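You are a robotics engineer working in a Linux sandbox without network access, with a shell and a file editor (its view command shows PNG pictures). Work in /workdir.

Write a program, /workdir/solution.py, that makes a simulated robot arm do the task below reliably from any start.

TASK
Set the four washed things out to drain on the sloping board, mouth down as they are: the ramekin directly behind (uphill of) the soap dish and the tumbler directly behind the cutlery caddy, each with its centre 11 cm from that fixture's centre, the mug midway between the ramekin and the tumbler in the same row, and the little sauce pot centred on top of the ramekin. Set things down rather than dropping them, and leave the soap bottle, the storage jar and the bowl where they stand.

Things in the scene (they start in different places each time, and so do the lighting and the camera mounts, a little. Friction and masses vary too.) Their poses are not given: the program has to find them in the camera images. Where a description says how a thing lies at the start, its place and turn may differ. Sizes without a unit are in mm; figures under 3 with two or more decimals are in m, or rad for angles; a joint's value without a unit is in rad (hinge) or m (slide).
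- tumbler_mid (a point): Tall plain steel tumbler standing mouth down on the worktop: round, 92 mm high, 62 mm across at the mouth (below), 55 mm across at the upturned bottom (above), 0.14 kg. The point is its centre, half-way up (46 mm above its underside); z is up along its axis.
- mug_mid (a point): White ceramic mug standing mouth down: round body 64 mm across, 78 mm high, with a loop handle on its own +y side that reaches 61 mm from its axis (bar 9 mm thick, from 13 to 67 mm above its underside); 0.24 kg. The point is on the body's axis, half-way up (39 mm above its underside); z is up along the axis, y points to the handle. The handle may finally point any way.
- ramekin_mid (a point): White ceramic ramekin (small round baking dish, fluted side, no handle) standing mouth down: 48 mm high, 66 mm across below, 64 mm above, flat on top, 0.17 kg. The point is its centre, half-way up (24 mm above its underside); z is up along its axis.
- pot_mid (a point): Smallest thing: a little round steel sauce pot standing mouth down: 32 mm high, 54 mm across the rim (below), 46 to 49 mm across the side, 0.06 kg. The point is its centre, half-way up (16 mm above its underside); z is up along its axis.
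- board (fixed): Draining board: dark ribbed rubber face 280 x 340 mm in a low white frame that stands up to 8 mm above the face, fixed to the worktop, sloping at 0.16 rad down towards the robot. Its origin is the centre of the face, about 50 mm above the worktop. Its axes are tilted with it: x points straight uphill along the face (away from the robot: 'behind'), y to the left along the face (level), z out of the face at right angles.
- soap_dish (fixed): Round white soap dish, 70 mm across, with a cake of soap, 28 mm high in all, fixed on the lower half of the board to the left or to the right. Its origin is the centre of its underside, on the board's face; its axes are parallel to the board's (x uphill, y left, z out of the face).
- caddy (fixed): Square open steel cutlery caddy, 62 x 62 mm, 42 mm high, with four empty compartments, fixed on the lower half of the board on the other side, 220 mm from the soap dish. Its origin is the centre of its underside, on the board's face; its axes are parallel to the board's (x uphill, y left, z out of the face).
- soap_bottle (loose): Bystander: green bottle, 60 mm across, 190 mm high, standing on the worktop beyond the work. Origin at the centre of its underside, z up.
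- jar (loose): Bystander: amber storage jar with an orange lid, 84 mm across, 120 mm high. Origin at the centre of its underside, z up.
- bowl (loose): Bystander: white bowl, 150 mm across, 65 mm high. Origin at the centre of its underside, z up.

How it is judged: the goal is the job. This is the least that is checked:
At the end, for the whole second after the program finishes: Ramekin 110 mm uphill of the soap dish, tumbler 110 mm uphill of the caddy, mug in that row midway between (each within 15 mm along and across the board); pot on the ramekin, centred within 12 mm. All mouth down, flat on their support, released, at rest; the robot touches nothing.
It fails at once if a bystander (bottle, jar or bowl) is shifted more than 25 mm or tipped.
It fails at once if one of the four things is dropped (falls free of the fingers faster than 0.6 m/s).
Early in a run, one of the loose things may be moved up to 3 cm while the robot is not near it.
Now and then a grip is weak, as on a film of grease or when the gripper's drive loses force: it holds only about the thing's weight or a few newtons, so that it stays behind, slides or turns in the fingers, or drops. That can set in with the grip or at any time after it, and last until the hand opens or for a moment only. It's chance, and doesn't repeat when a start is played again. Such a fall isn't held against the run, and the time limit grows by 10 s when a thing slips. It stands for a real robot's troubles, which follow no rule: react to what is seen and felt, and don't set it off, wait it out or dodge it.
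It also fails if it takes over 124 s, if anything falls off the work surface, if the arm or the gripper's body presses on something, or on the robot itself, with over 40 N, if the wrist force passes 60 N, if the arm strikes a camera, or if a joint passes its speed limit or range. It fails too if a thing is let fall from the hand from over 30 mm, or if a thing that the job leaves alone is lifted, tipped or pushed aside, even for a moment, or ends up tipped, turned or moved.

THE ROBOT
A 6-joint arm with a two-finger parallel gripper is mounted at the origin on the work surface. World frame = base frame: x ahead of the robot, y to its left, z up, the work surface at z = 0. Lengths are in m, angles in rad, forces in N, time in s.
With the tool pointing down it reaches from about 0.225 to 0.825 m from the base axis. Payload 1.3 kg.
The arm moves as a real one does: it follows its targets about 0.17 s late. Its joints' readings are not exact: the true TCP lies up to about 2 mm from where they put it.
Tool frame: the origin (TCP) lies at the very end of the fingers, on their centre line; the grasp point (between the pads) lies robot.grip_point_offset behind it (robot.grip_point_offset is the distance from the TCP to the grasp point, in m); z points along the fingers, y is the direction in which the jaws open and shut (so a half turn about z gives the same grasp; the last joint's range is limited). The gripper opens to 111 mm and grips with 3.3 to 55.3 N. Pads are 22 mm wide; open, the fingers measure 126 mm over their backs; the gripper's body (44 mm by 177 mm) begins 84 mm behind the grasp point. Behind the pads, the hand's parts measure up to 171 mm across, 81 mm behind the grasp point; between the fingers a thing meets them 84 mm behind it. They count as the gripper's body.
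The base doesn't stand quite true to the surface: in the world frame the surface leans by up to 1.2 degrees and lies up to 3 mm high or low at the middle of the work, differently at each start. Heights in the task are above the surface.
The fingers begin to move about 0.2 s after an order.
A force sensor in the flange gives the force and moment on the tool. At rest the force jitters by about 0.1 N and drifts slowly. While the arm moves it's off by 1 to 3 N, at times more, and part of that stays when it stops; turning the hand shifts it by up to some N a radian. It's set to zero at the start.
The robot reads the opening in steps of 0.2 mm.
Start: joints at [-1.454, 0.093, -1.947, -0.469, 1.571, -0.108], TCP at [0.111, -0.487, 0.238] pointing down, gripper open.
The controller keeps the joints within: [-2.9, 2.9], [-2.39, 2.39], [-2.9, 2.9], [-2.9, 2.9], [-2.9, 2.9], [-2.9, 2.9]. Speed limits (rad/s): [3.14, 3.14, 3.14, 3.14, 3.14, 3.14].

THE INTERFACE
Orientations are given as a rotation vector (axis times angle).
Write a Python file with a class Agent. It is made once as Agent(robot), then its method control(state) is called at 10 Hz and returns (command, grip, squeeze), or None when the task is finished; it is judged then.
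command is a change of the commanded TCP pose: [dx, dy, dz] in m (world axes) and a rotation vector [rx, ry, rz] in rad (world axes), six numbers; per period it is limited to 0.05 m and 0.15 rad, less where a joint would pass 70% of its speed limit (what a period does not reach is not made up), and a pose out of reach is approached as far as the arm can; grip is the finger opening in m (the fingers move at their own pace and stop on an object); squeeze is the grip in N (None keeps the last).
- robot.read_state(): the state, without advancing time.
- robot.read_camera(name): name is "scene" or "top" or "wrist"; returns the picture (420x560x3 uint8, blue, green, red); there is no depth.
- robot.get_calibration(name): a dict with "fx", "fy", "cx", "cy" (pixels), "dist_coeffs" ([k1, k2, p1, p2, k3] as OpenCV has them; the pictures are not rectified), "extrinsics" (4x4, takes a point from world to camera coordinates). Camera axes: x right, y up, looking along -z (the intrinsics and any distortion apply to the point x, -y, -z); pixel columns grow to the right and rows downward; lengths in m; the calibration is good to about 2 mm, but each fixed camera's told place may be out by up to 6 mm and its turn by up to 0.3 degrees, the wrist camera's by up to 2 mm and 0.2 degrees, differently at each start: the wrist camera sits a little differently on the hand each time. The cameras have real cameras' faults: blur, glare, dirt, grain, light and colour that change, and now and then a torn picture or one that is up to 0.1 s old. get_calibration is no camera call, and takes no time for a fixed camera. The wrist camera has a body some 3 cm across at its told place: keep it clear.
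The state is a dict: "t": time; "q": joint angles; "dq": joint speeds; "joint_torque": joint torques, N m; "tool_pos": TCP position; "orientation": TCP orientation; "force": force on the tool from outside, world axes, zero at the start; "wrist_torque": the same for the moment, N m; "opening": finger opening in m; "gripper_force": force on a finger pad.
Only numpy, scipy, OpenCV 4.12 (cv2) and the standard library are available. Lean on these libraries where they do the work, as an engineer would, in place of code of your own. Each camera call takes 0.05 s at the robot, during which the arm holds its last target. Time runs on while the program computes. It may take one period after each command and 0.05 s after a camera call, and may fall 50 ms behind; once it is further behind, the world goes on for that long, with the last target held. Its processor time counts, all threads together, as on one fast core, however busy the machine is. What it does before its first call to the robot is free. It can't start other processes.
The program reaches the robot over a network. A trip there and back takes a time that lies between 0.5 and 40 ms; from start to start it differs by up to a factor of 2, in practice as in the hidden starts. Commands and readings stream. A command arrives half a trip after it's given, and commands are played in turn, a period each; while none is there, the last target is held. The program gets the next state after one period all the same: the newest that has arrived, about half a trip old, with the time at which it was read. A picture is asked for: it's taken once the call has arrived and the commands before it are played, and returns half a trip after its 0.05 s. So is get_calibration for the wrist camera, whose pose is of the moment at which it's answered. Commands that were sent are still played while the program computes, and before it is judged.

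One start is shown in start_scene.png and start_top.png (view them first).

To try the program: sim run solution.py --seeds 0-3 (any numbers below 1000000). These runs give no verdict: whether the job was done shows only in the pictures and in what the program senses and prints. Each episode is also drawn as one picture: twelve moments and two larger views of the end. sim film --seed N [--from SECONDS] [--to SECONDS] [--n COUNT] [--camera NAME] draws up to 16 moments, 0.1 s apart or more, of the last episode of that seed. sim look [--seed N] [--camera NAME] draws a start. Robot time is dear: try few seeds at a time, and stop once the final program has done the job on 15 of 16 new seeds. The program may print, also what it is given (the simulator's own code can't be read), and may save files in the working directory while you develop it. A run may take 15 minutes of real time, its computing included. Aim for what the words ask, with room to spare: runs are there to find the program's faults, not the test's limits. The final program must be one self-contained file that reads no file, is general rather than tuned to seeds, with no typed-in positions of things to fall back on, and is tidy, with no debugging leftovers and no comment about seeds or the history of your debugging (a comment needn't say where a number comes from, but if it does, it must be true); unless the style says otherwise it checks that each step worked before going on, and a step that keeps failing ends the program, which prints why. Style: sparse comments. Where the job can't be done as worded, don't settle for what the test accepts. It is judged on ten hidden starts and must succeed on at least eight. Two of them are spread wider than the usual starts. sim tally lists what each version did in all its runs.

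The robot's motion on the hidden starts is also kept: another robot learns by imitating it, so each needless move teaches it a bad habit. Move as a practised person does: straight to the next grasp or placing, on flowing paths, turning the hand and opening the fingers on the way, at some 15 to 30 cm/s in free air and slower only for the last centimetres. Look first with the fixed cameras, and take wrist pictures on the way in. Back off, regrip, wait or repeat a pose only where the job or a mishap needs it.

View /workdir/start_scene.png

View /workdir/start_top.png

```bash
cd /workdir; ls -la; sim --help; sim run --help; sim look --help; sim film --help; nproc; python3 -V
```

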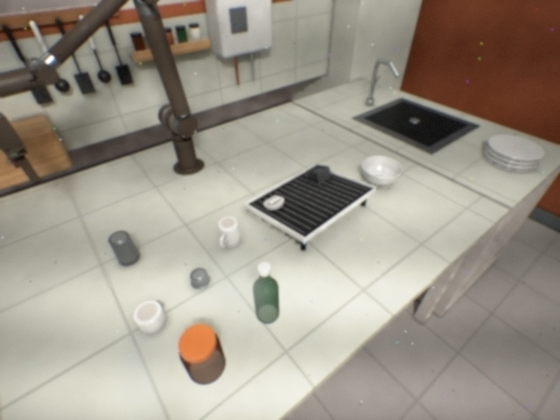

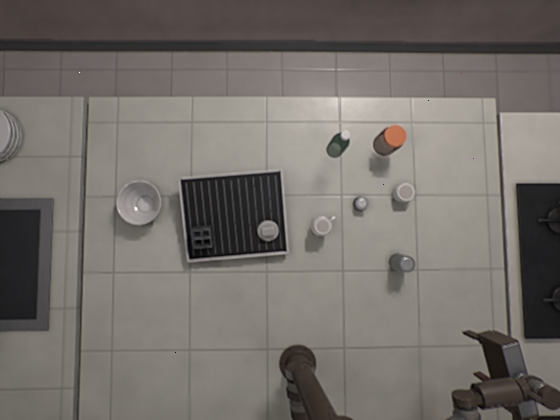

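```text
total 512
drwxr-xr-x  3 agent agent   4096 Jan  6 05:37 .
drwxr-xr-x 23 root  root    4096 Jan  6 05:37 ..
drwxr-xr-x  2 agent agent   4096 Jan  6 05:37 pics
-rw-r--r--  1 agent agent 297012 Jan  1  1970 start_scene.png
-rw-r--r--  1 agent agent 210661 Jan  1  1970 start_top.png
usage: sim [-h] {run,look,film,tally} ...

positional arguments:
  {run,look,film,tally}

options:
  -h, --help            show this help message and exit
usage: sim run [-h] [--seeds SEEDS] [--film] program

positional arguments:
  program

options:
  -h, --help     show this help message and exit
  --seeds SEEDS
  --film
usage: sim look [-h] [--seed SEED] [--camera CAMERA]

options:
  -h, --help       show this help message and exit
  --seed SEED
  --camera CAMERA
usage: sim film [-h] [--seed SEED] [--from START] [--to STOP] [--n N]
                [--camera CAMERA]

options:
  -h, --help       show this help message and exit
  --seed SEED
  --from START
  --to STOP
  --n N
  --camera CAMERA
4
Python 3.13.15
```

```bash
cd /workdir; mkdir -p data; cat > probe.py <<'E'
import numpy as np, cv2, pickle, os, time
class Agent:
    def __init__(s, robot):
        s.r=robot
    def control(s, st):
        r=s.r
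        n=len([f for f in os.listdir('data') if f.startswith('start')])
        d={'state':st}
        for c in ['scene','top','wrist']:
            d[c]=[r.read_camera(c) for i in range(3)]; d[c+'_cal']=r.get_calibration(c)
        name='data/start%d.pkl'%(time.time()*1000%1e9)
        pickle.dump(d,open(name,'wb'))
        print(name)
        if n==0:
            print(st, r.grip_point_offset, dir(r))
            for c in ['scene','top','wrist']: print(c,d[c+'_cal'], np.linalg.inv(d[c+'_cal']['extrinsics']))
        return None
E
time sim run probe.py --seeds 0; sim look --seed 1; ls -R pics data; python3 -c "import cv2,scipy;print(cv2.__version__,scipy.__version__)"; python3 -c "import matplotlib"
```

```text
seed 0: ran (2.0 s)
  peaks (forces smoothed over 0.04 s; joint_speed as a share of its limit): {'wrist_N': 1.9, 'joint_speed': 0.02}
  printed:
    data/start213897149.pkl
    {'t': 0.0, 'q': array([-1.45228963,  0.10389814, -1.9538306 , -0.4594958 ,  1.56776377,
           -0.10761131]), 'dq': array([ 5.74064217e-03, -3.96481721e-02,  4.94752235e-02, -6.21975180e-02,
           -1.14362535e-02, -6.50493232e-05]), 'joint_torque': array([-2.19863087e-02, -1.04895686e+01,  8.10825173e+00, -1.83382284e+00,
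           -2.14918383e-03,  4.08930228e-03]), 'tool_pos': array([ 0.11089937, -0.48296228,  0.22848371]), 'orientation': array([-2.44436708,  1.94580086,  0.03380442]), 'force': array([0., 0., 0.]), 'wrist_torque': array([-3.12680559e-05, -4.39951536e-04,  2.66131260e-04]), 'gripper_force': 0.0, 'opening': 0.111054} 0.0115 ['IKError', '__class__', '__delattr__', '__dict__', '__dir__', '__doc__', '__eq__', '__format__', '__ge__', '__getattribute__', '__getstate__', '__gt__', '__hash__', '__init__', '__init_subclass__', '__le__', '__lt__', '__module__', '__ne__', '__new__', '__reduce__', '__reduce_ex__', '__repr__', '__setattr__', '__sizeof__', '__str__', '__subclasshook__', '__weakref__', 'get_calibration', 'grip_point_offset', 'read_camera', 'read_state']
    scene {'fx': 305.8766666666667, 'fy': 305.8766666666667, 'cx': 279.6633333333333, 'cy': 215.77666666666667, 'dist_coeffs': array([0., 0., 0., 0., 0.]), 'extrinsics': array([[ 0.61215139,  0.79066347,  0.01104364, -0.38492175],
           [-0.55006709,  0.41575935,  0.7242723 ,  0.21823374],
           [ 0.56806415, -0.44943903,  0.68942561, -1.24930283],
           [ 0.        ,  0.        ,  0.        ,  1.        ]])} [[ 0.61215139 -0.55006709  0.56806415  1.06535773]
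     [ 0.79066347  0.41575935 -0.44943903 -0.34787461]
     [ 0.01104364  0.7242723   0.68942561  0.70749165]
     [ 0.          0.          0.          1.        ]]
    top {'fx': 341.34625, 'fy': 340.92625, 'cx': 278.51125, 'cy': 211.2325, 'dist_coeffs': array([-5.351e-02,  6.217e-02,  3.000e-05,  8.800e-04, -2.040e-02]), 'extrinsics': array([[-0.00735542, -0.99993287, -0.00895283,  0.06584702],
           [ 0.99728569, -0.00799129,  0.07319415, -0.54532796],
           [-0.07326078, -0.00839016,  0.99727753, -1.16343211],
           [ 0.        ,  0.        ,  0.        ,  1.        ]])} [[-0.00735542  0.99728569 -0.07326078  0.45909816]
     [-0.99993287 -0.00799129 -0.00839016  0.05172335]
     [-0.00895283  0.07319415  0.99727753  1.20076903]
     [ 0.          0.          0.          1.        ]]
    wrist {'fx': 235.47999999999996, 'fy': 251.99999999999997, 'cx': 291.4, 'cy': 228.47000000000003, 'dist_coeffs': array([0., 0., 0., 0., 0.]), 'extrinsics': array([[-9.74420137e-01, -2.24734049e-01,  5.70974337e-05,
             2.20391296e-02],
           [ 2.14673957e-01, -9.30875878e-01, -2.95609866e-01,
            -4.34472985e-01],
           [ 6.64867527e-02, -2.88035949e-01,  9.55308748e-01,
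            -5.42591379e-01],
           [ 0.00000000e+00,  0.00000000e+00,  0.00000000e+00,
             1.00000000e+00]])} [[-9.74420137e-01  2.14673957e-01  6.64867527e-02  1.50820545e-01]
     [-2.24734049e-01 -9.30875878e-01 -2.88035949e-01 -5.55773301e-01]
     [ 5.70974337e-05 -2.95609866e-01  9.55308748e-01  3.89906531e-01]
     [ 0.00000000e+00  0.00000000e+00  0.00000000e+00  1.00000000e+00]]
1 run
picture: /workdir/pics/look_1.png
data:
start213897149.pkl

pics:
look_1.png
4.12.0 1.16.1

real	0m6.211s
user	0m0.034s
sys	0m0.004s
Traceback (most recent call last):
  File "<string>", line 1, in <module>
    import matplotlib
ModuleNotFoundError: No module named 'matplotlib'
```

View /workdir/pics/look_1.png

```bash
cd /workdir; mv data/start*.pkl data/s0.pkl; touch data/start_x; sim run probe.py --seeds 1-15 | grep -E "seed|data/" | paste - - | while read a n r t s f; do mv $f data/s${n%:}.pkl; done; ls data; cat > mont.py <<'E'
import pickle,cv2,numpy as np,sys
for c in ['top','scene']:
  for k in range(2):
    ims=[pickle.load(open(f'data/s{i}.pkl','rb'))[c][0] for i in range(k*8,k*8+8)]+[pickle.load(open(f'data/s{k}.pkl','rb'))['wrist'][0]]
    cv2.imwrite(f'pics/m_{c}{k}.png',np.vstack([np.hstack(ims[i*3:i*3+3]) for i in range(3)]))
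E
python3 mont.py
```

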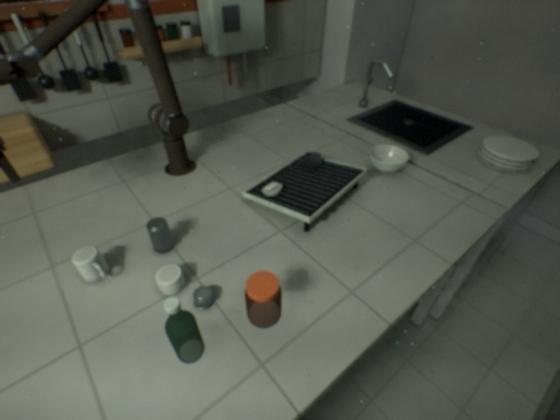

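```text
s0.pkl
s1.pkl
s10.pkl
s11.pkl
s12.pkl
s13.pkl
s14.pkl
s15.pkl
s2.pkl
s3.pkl
s4.pkl
s5.pkl
s6.pkl
s7.pkl
s8.pkl
s9.pkl
start_x
```

View /workdir/pics/m_top0.png

View /workdir/pics/m_top1.png

View /workdir/pics/m_scene0.png

View /workdir/pics/m_scene1.png

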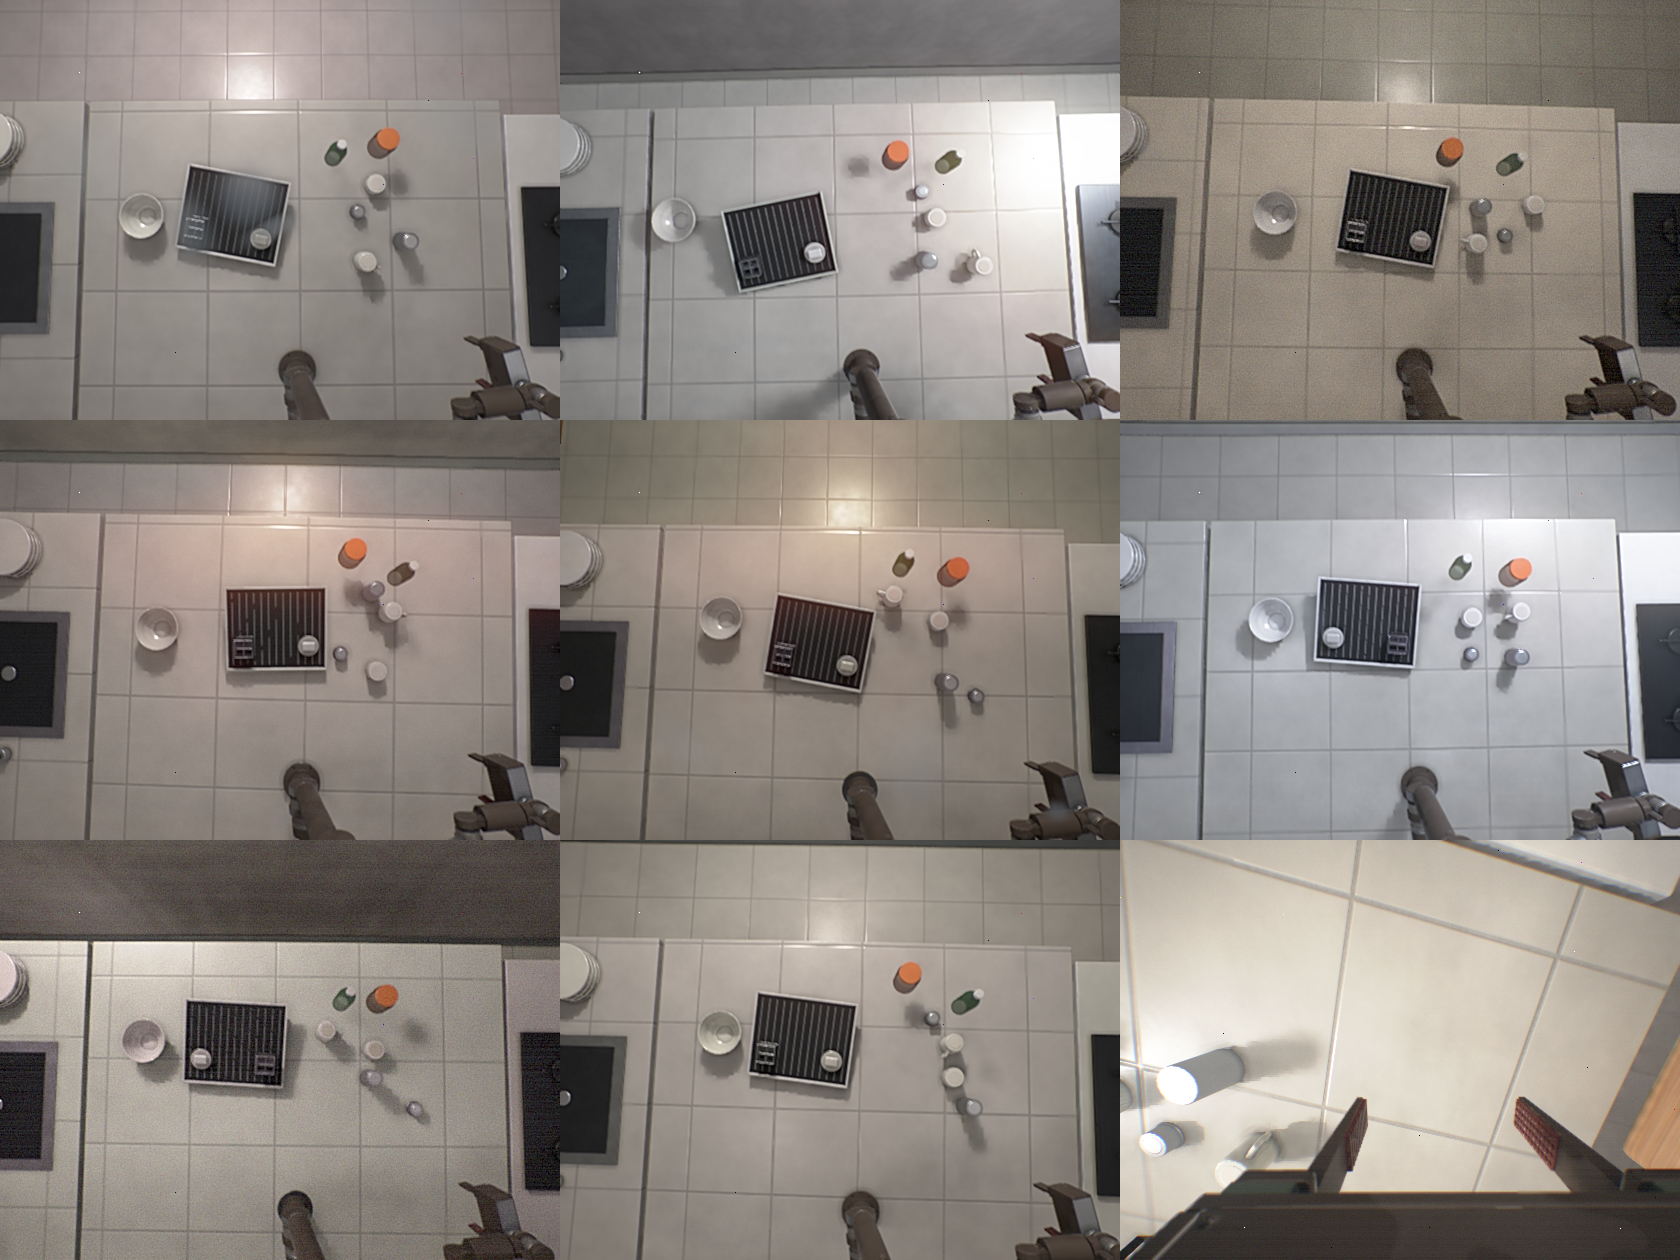

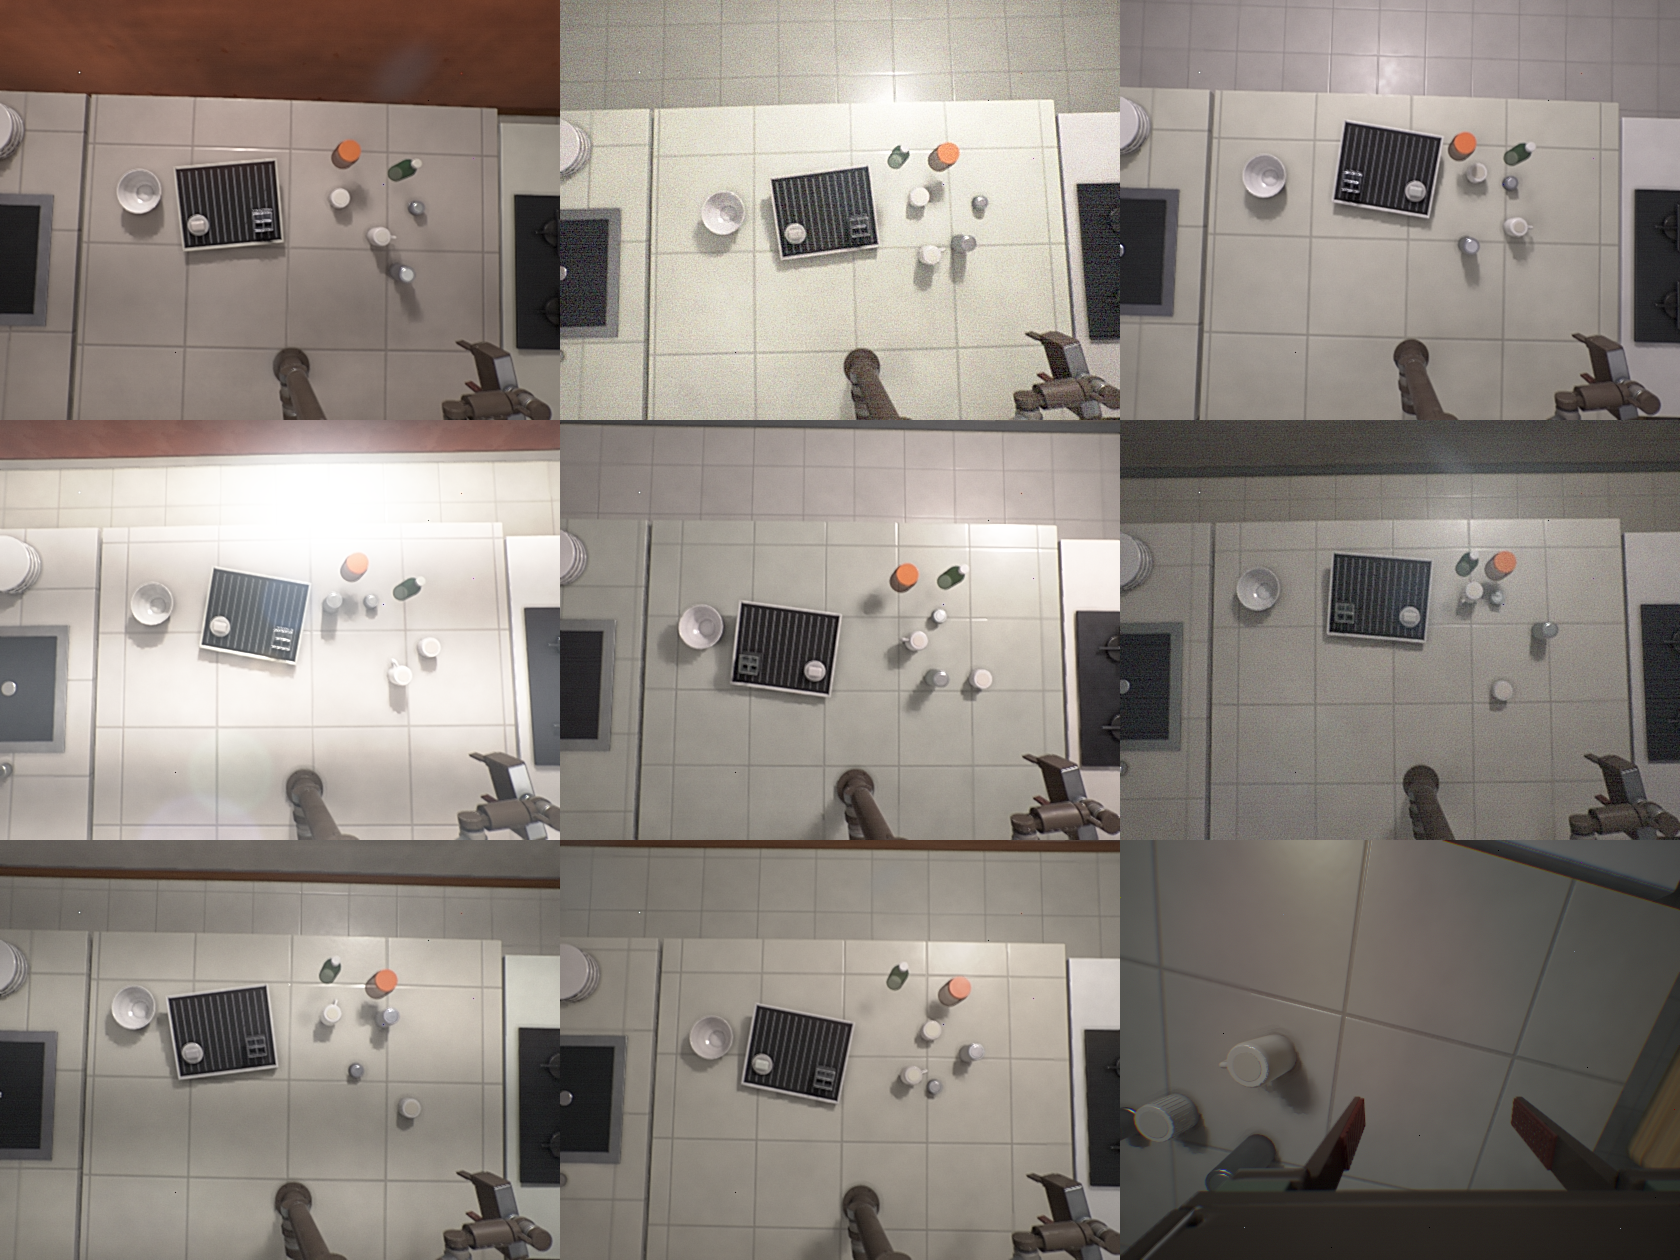

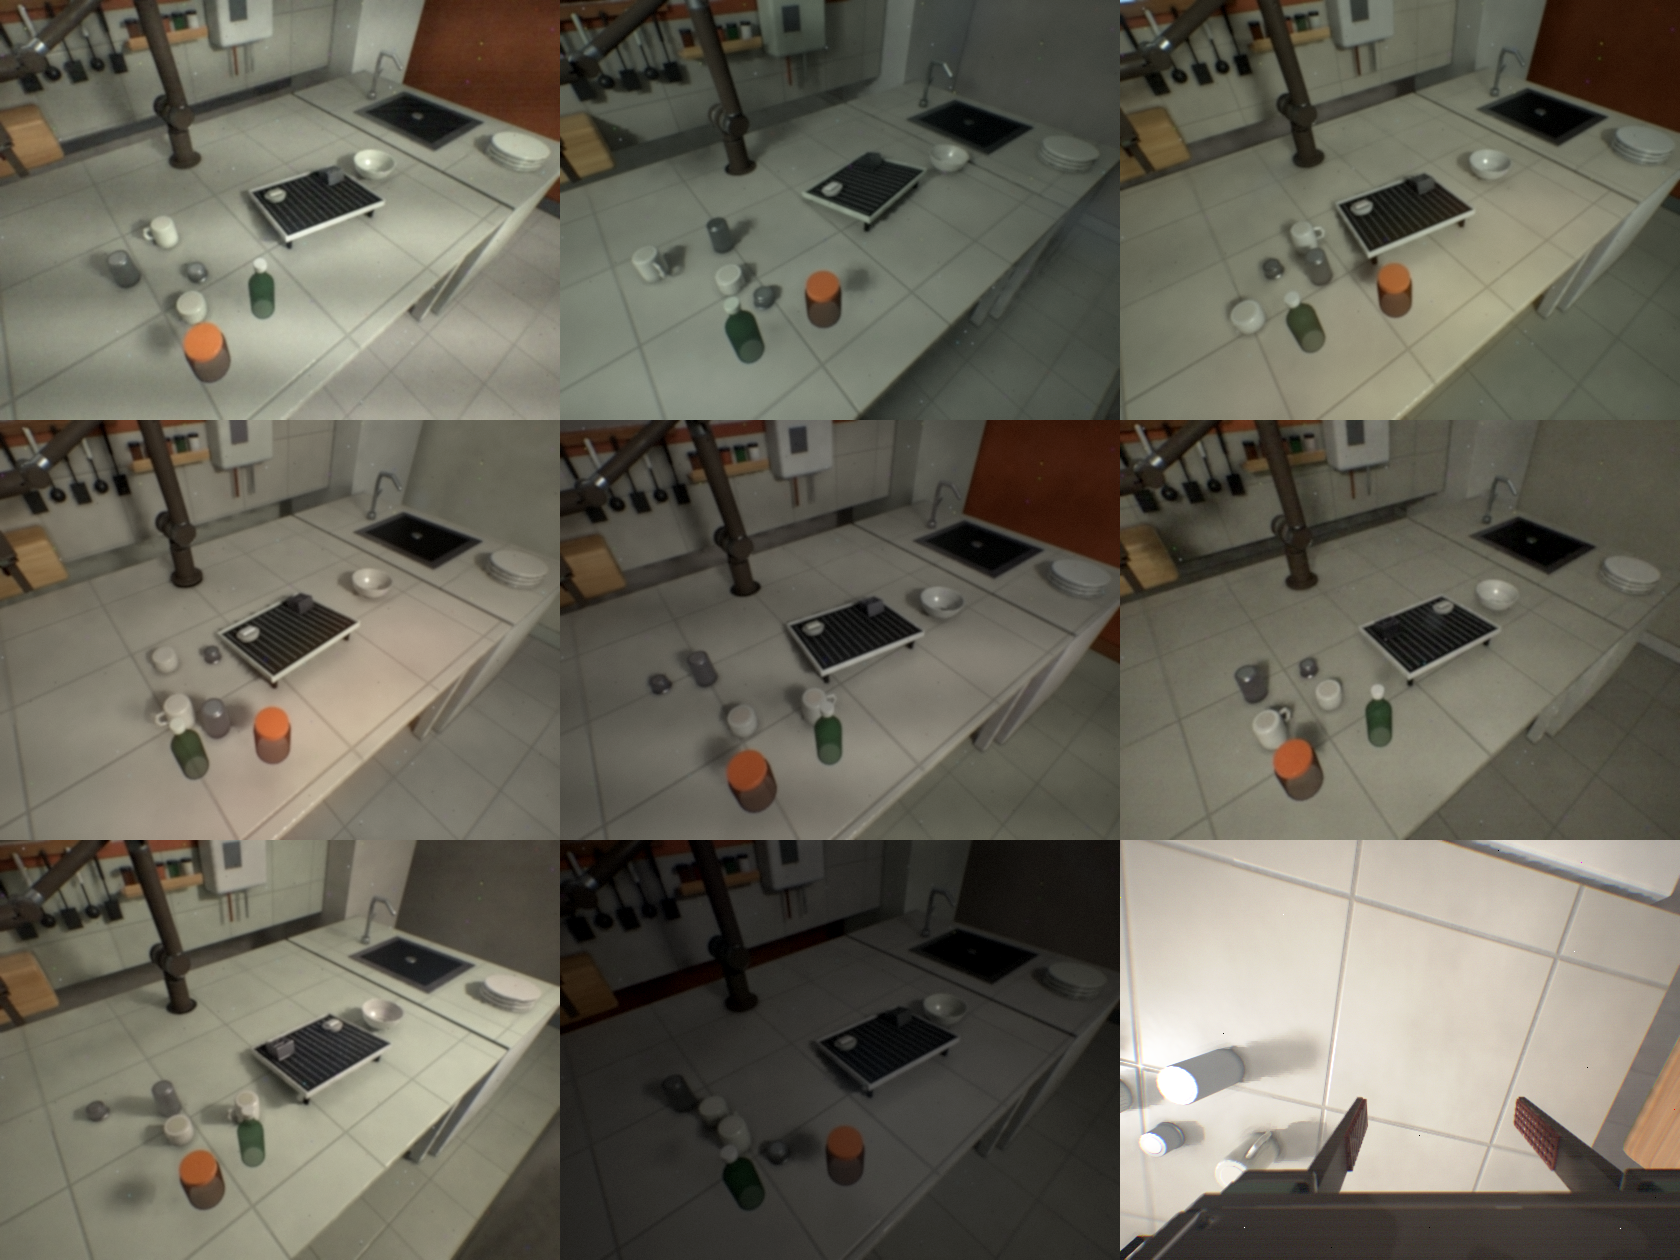

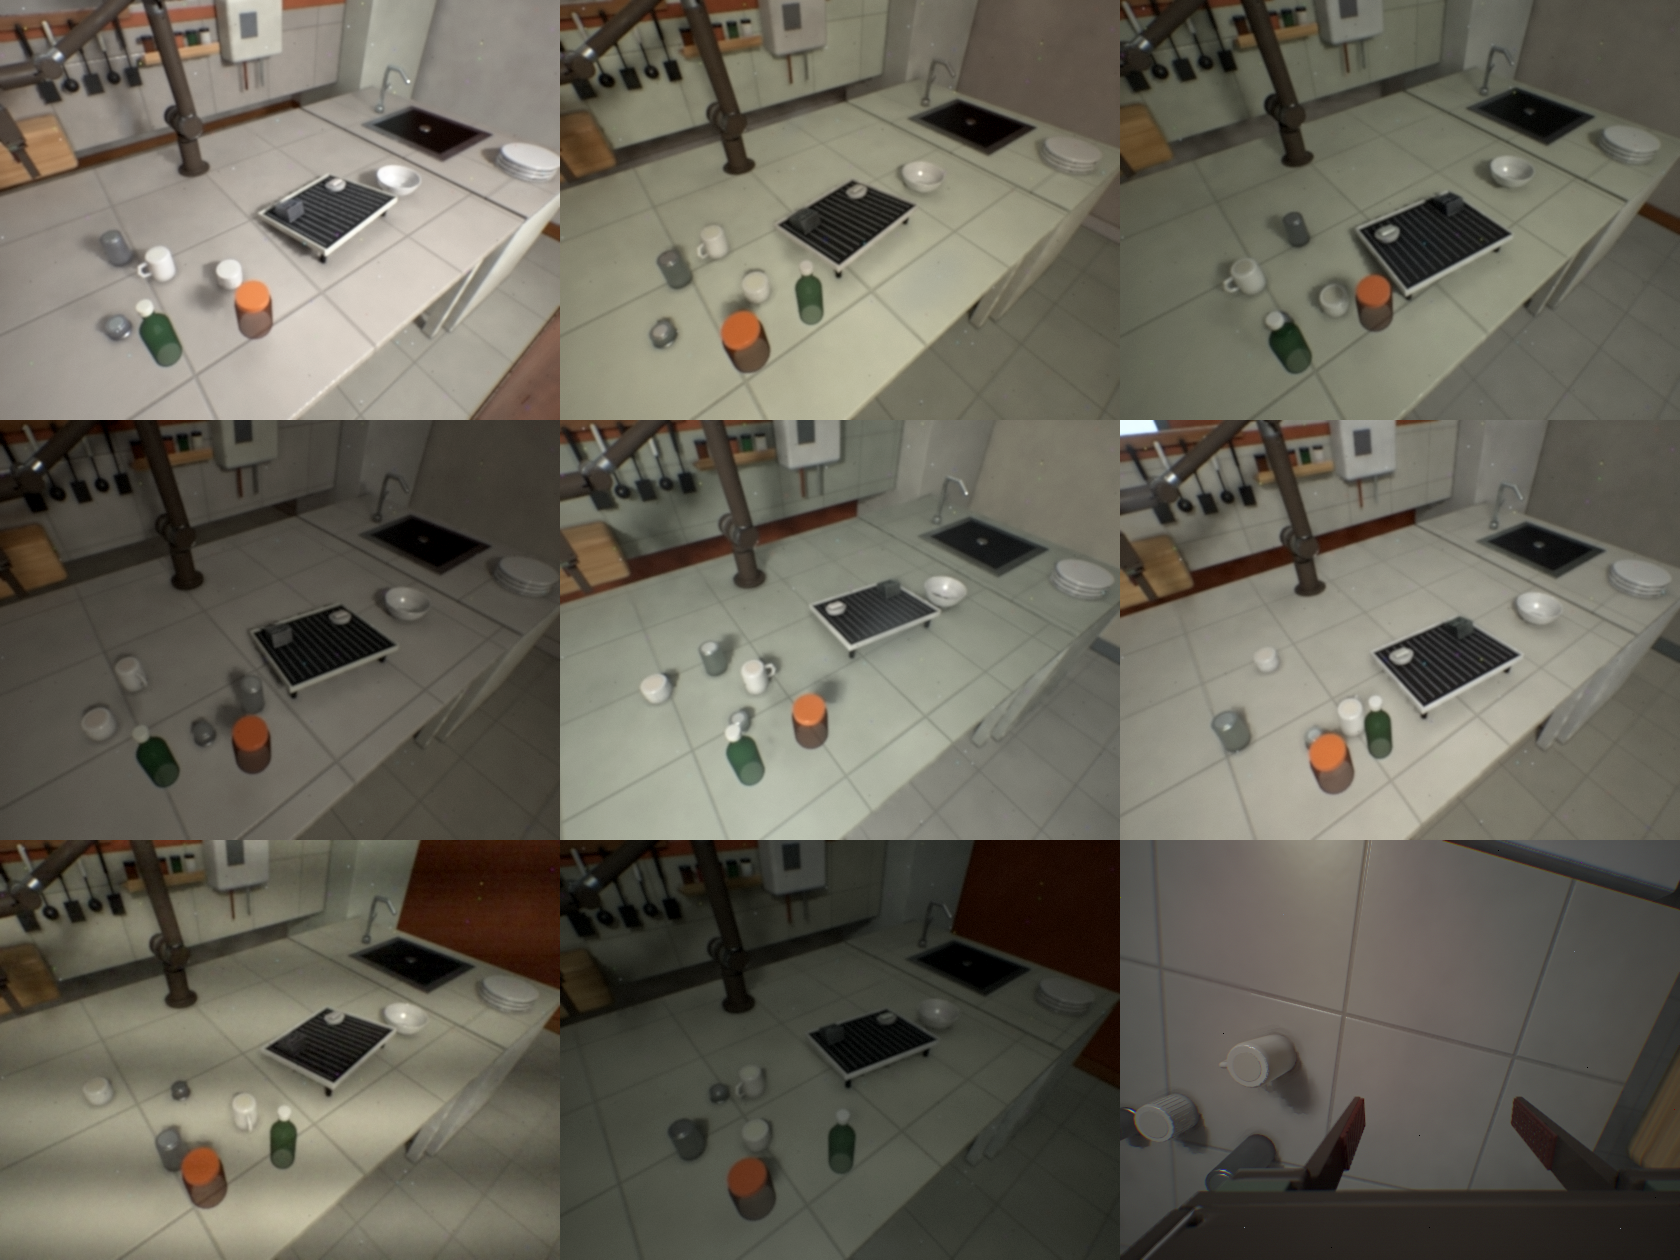

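```bash
cd /workdir; cat > z.py <<'E'
import pickle,cv2,numpy as np
from scipy.spatial.transform import Rotation as R
rows=[]
for i in [0,9,11,13]:
    d=pickle.load(open(f'data/s{i}.pkl','rb'))
    t=np.median(d['top'],0).astype(np.uint8)
    rows.append(cv2.resize(t[120:300,170:450],None,fx=3.2,fy=3.2,interpolation=cv2.INTER_CUBIC))
cv2.imwrite('pics/z.png',np.vstack([np.hstack(rows[:2]),np.hstack(rows[2:])]))
np.set_printoptions(precision=4,suppress=True)
for i in range(5):
    d=pickle.load(open(f'data/s{i}.pkl','rb'));s=d['state']
    T=np.eye(4);T[:3,:3]=R.from_rotvec(s['orientation']).as_matrix();T[:3,3]=s['tool_pos']
    print(s['q'],s['tool_pos'],s['dq']); print(T); print(np.linalg.inv(T)@np.linalg.inv(d['wrist_cal']['extrinsics']))
    print([d[c+'_cal']['fx'] for c in ['top','scene','wrist']], [[a.mean().round(1) for a in d[c]] for c in ['top','scene','wrist']])
E
python3 z.py
```

View /workdir/pics/z.png

```text
[-1.4523  0.1039 -1.9538 -0.4595  1.5678 -0.1076] [ 0.1109 -0.483   0.2285] [ 0.0057 -0.0396  0.0495 -0.0622 -0.0114 -0.0001]
[[ 0.2242 -0.9745 -0.0063  0.1109]
 [-0.9742 -0.2242  0.0269 -0.483 ]
 [-0.0276  0.0001 -0.9996  0.2285]
 [ 0.      0.      0.      1.    ]]
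[[ 0.0005  0.9631  0.2691  0.0754]
 [ 1.     -0.0005 -0.0001 -0.0226]
 [-0.      0.2691 -0.9631 -0.1636]
 [ 0.      0.      0.      1.    ]]
[341.34625, 305.8766666666667, 235.47999999999996] [[np.float64(133.1), np.float64(135.8), np.float64(138.8)], [np.float64(118.7), np.float64(118.9), np.float64(118.8)], [np.float64(165.9), np.float64(165.9), np.float64(165.8)]]
[-1.4579  0.0928 -1.9541 -0.4593  1.5649 -0.1078] [ 0.1075 -0.4832  0.2338] [-0.0009 -0.0006 -0.0012  0.0007  0.0156  0.0006]
[[ 0.2189 -0.9757 -0.0077  0.1075]
 [-0.9756 -0.219   0.0161 -0.4832]
 [-0.0174  0.004  -0.9998  0.2338]
 [ 0.      0.      0.      1.    ]]
[[ 0.0001  0.9639  0.2661  0.0755]
 [ 1.     -0.0001  0.0001 -0.0223]
 [ 0.0001  0.2661 -0.9639 -0.1649]
 [ 0.      0.      0.      1.    ]]
[341.34625, 305.8766666666667, 235.47999999999996] [[np.float64(147.1), np.float64(147.1), np.float64(147.1)], [np.float64(83.9), np.float64(83.8), np.float64(83.8)], [np.float64(77.9), np.float64(77.8), np.float64(77.8)]]
[-1.4498  0.0928 -1.9541 -0.4595  1.5741 -0.1076] [ 0.1135 -0.4821  0.2338] [ 0.0007 -0.0009  0.0009  0.      0.0005 -0.001 ]
[[ 0.2266 -0.974   0.0012  0.1135]
 [-0.9738 -0.2266  0.0169 -0.4821]
 [-0.0162 -0.005  -0.9999  0.2338]
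 [ 0.      0.      0.      1.    ]]
[[ 0.0002  0.9639  0.2661  0.0755]
 [ 1.     -0.0002  0.0002 -0.0224]
 [ 0.0002  0.2661 -0.9639 -0.1649]
 [ 0.      0.      0.      1.    ]]
[341.34625, 305.8766666666667, 235.47999999999996] [[np.float64(117.7), np.float64(120.3), np.float64(118.1)], [np.float64(95.1), np.float64(95.1), np.float64(95.1)], [np.float64(111.3), np.float64(111.3), np.float64(111.3)]]
[-1.4537  0.1039 -1.9538 -0.4595  1.5766 -0.1076] [ 0.1122 -0.4829  0.2285] [ 0.0046 -0.0379  0.0499 -0.0617 -0.005  -0.0015]
[[ 0.2227 -0.9749  0.0025  0.1122]
 [-0.9745 -0.2226  0.0278 -0.4829]
 [-0.0266 -0.0087 -0.9996  0.2285]
 [ 0.      0.      0.      1.    ]]
[[ 0.0001  0.9632  0.2688  0.0754]
 [ 1.     -0.0003  0.0007 -0.0224]
 [ 0.0008  0.2688 -0.9632 -0.1637]
 [ 0.      0.      0.      1.    ]]
[341.34625, 305.8766666666667, 235.47999999999996] [[np.float64(123.8), np.float64(127.5), np.float64(127.6)], [np.float64(111.1), np.float64(111.0), np.float64(111.1)], [np.float64(86.1), np.float64(86.1), np.float64(86.1)]]
[-1.4579  0.1039 -1.9538 -0.4595  1.5648 -0.1076] [ 0.1075 -0.4837  0.2285] [ 0.0058 -0.0397  0.0493 -0.063   0.0054  0.0001]
[[ 0.2187 -0.9758 -0.009   0.1075]
 [-0.9754 -0.2188  0.0265 -0.4837]
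 [-0.0278  0.003  -0.9996  0.2285]
 [ 0.      0.      0.      1.    ]]
[[ 0.0001  0.963   0.2694  0.0754]
 [ 1.     -0.0003  0.0006 -0.0224]
 [ 0.0007  0.2694 -0.963  -0.1634]
 [ 0.      0.      0.      1.    ]]
[341.34625, 305.8766666666667, 235.47999999999996] [[np.float64(120.2), np.float64(119.0), np.float64(121.9)], [np.float64(77.5), np.float64(77.6), np.float64(77.6)], [np.float64(114.5), np.float64(114.4), np.float64(114.4)]]
```

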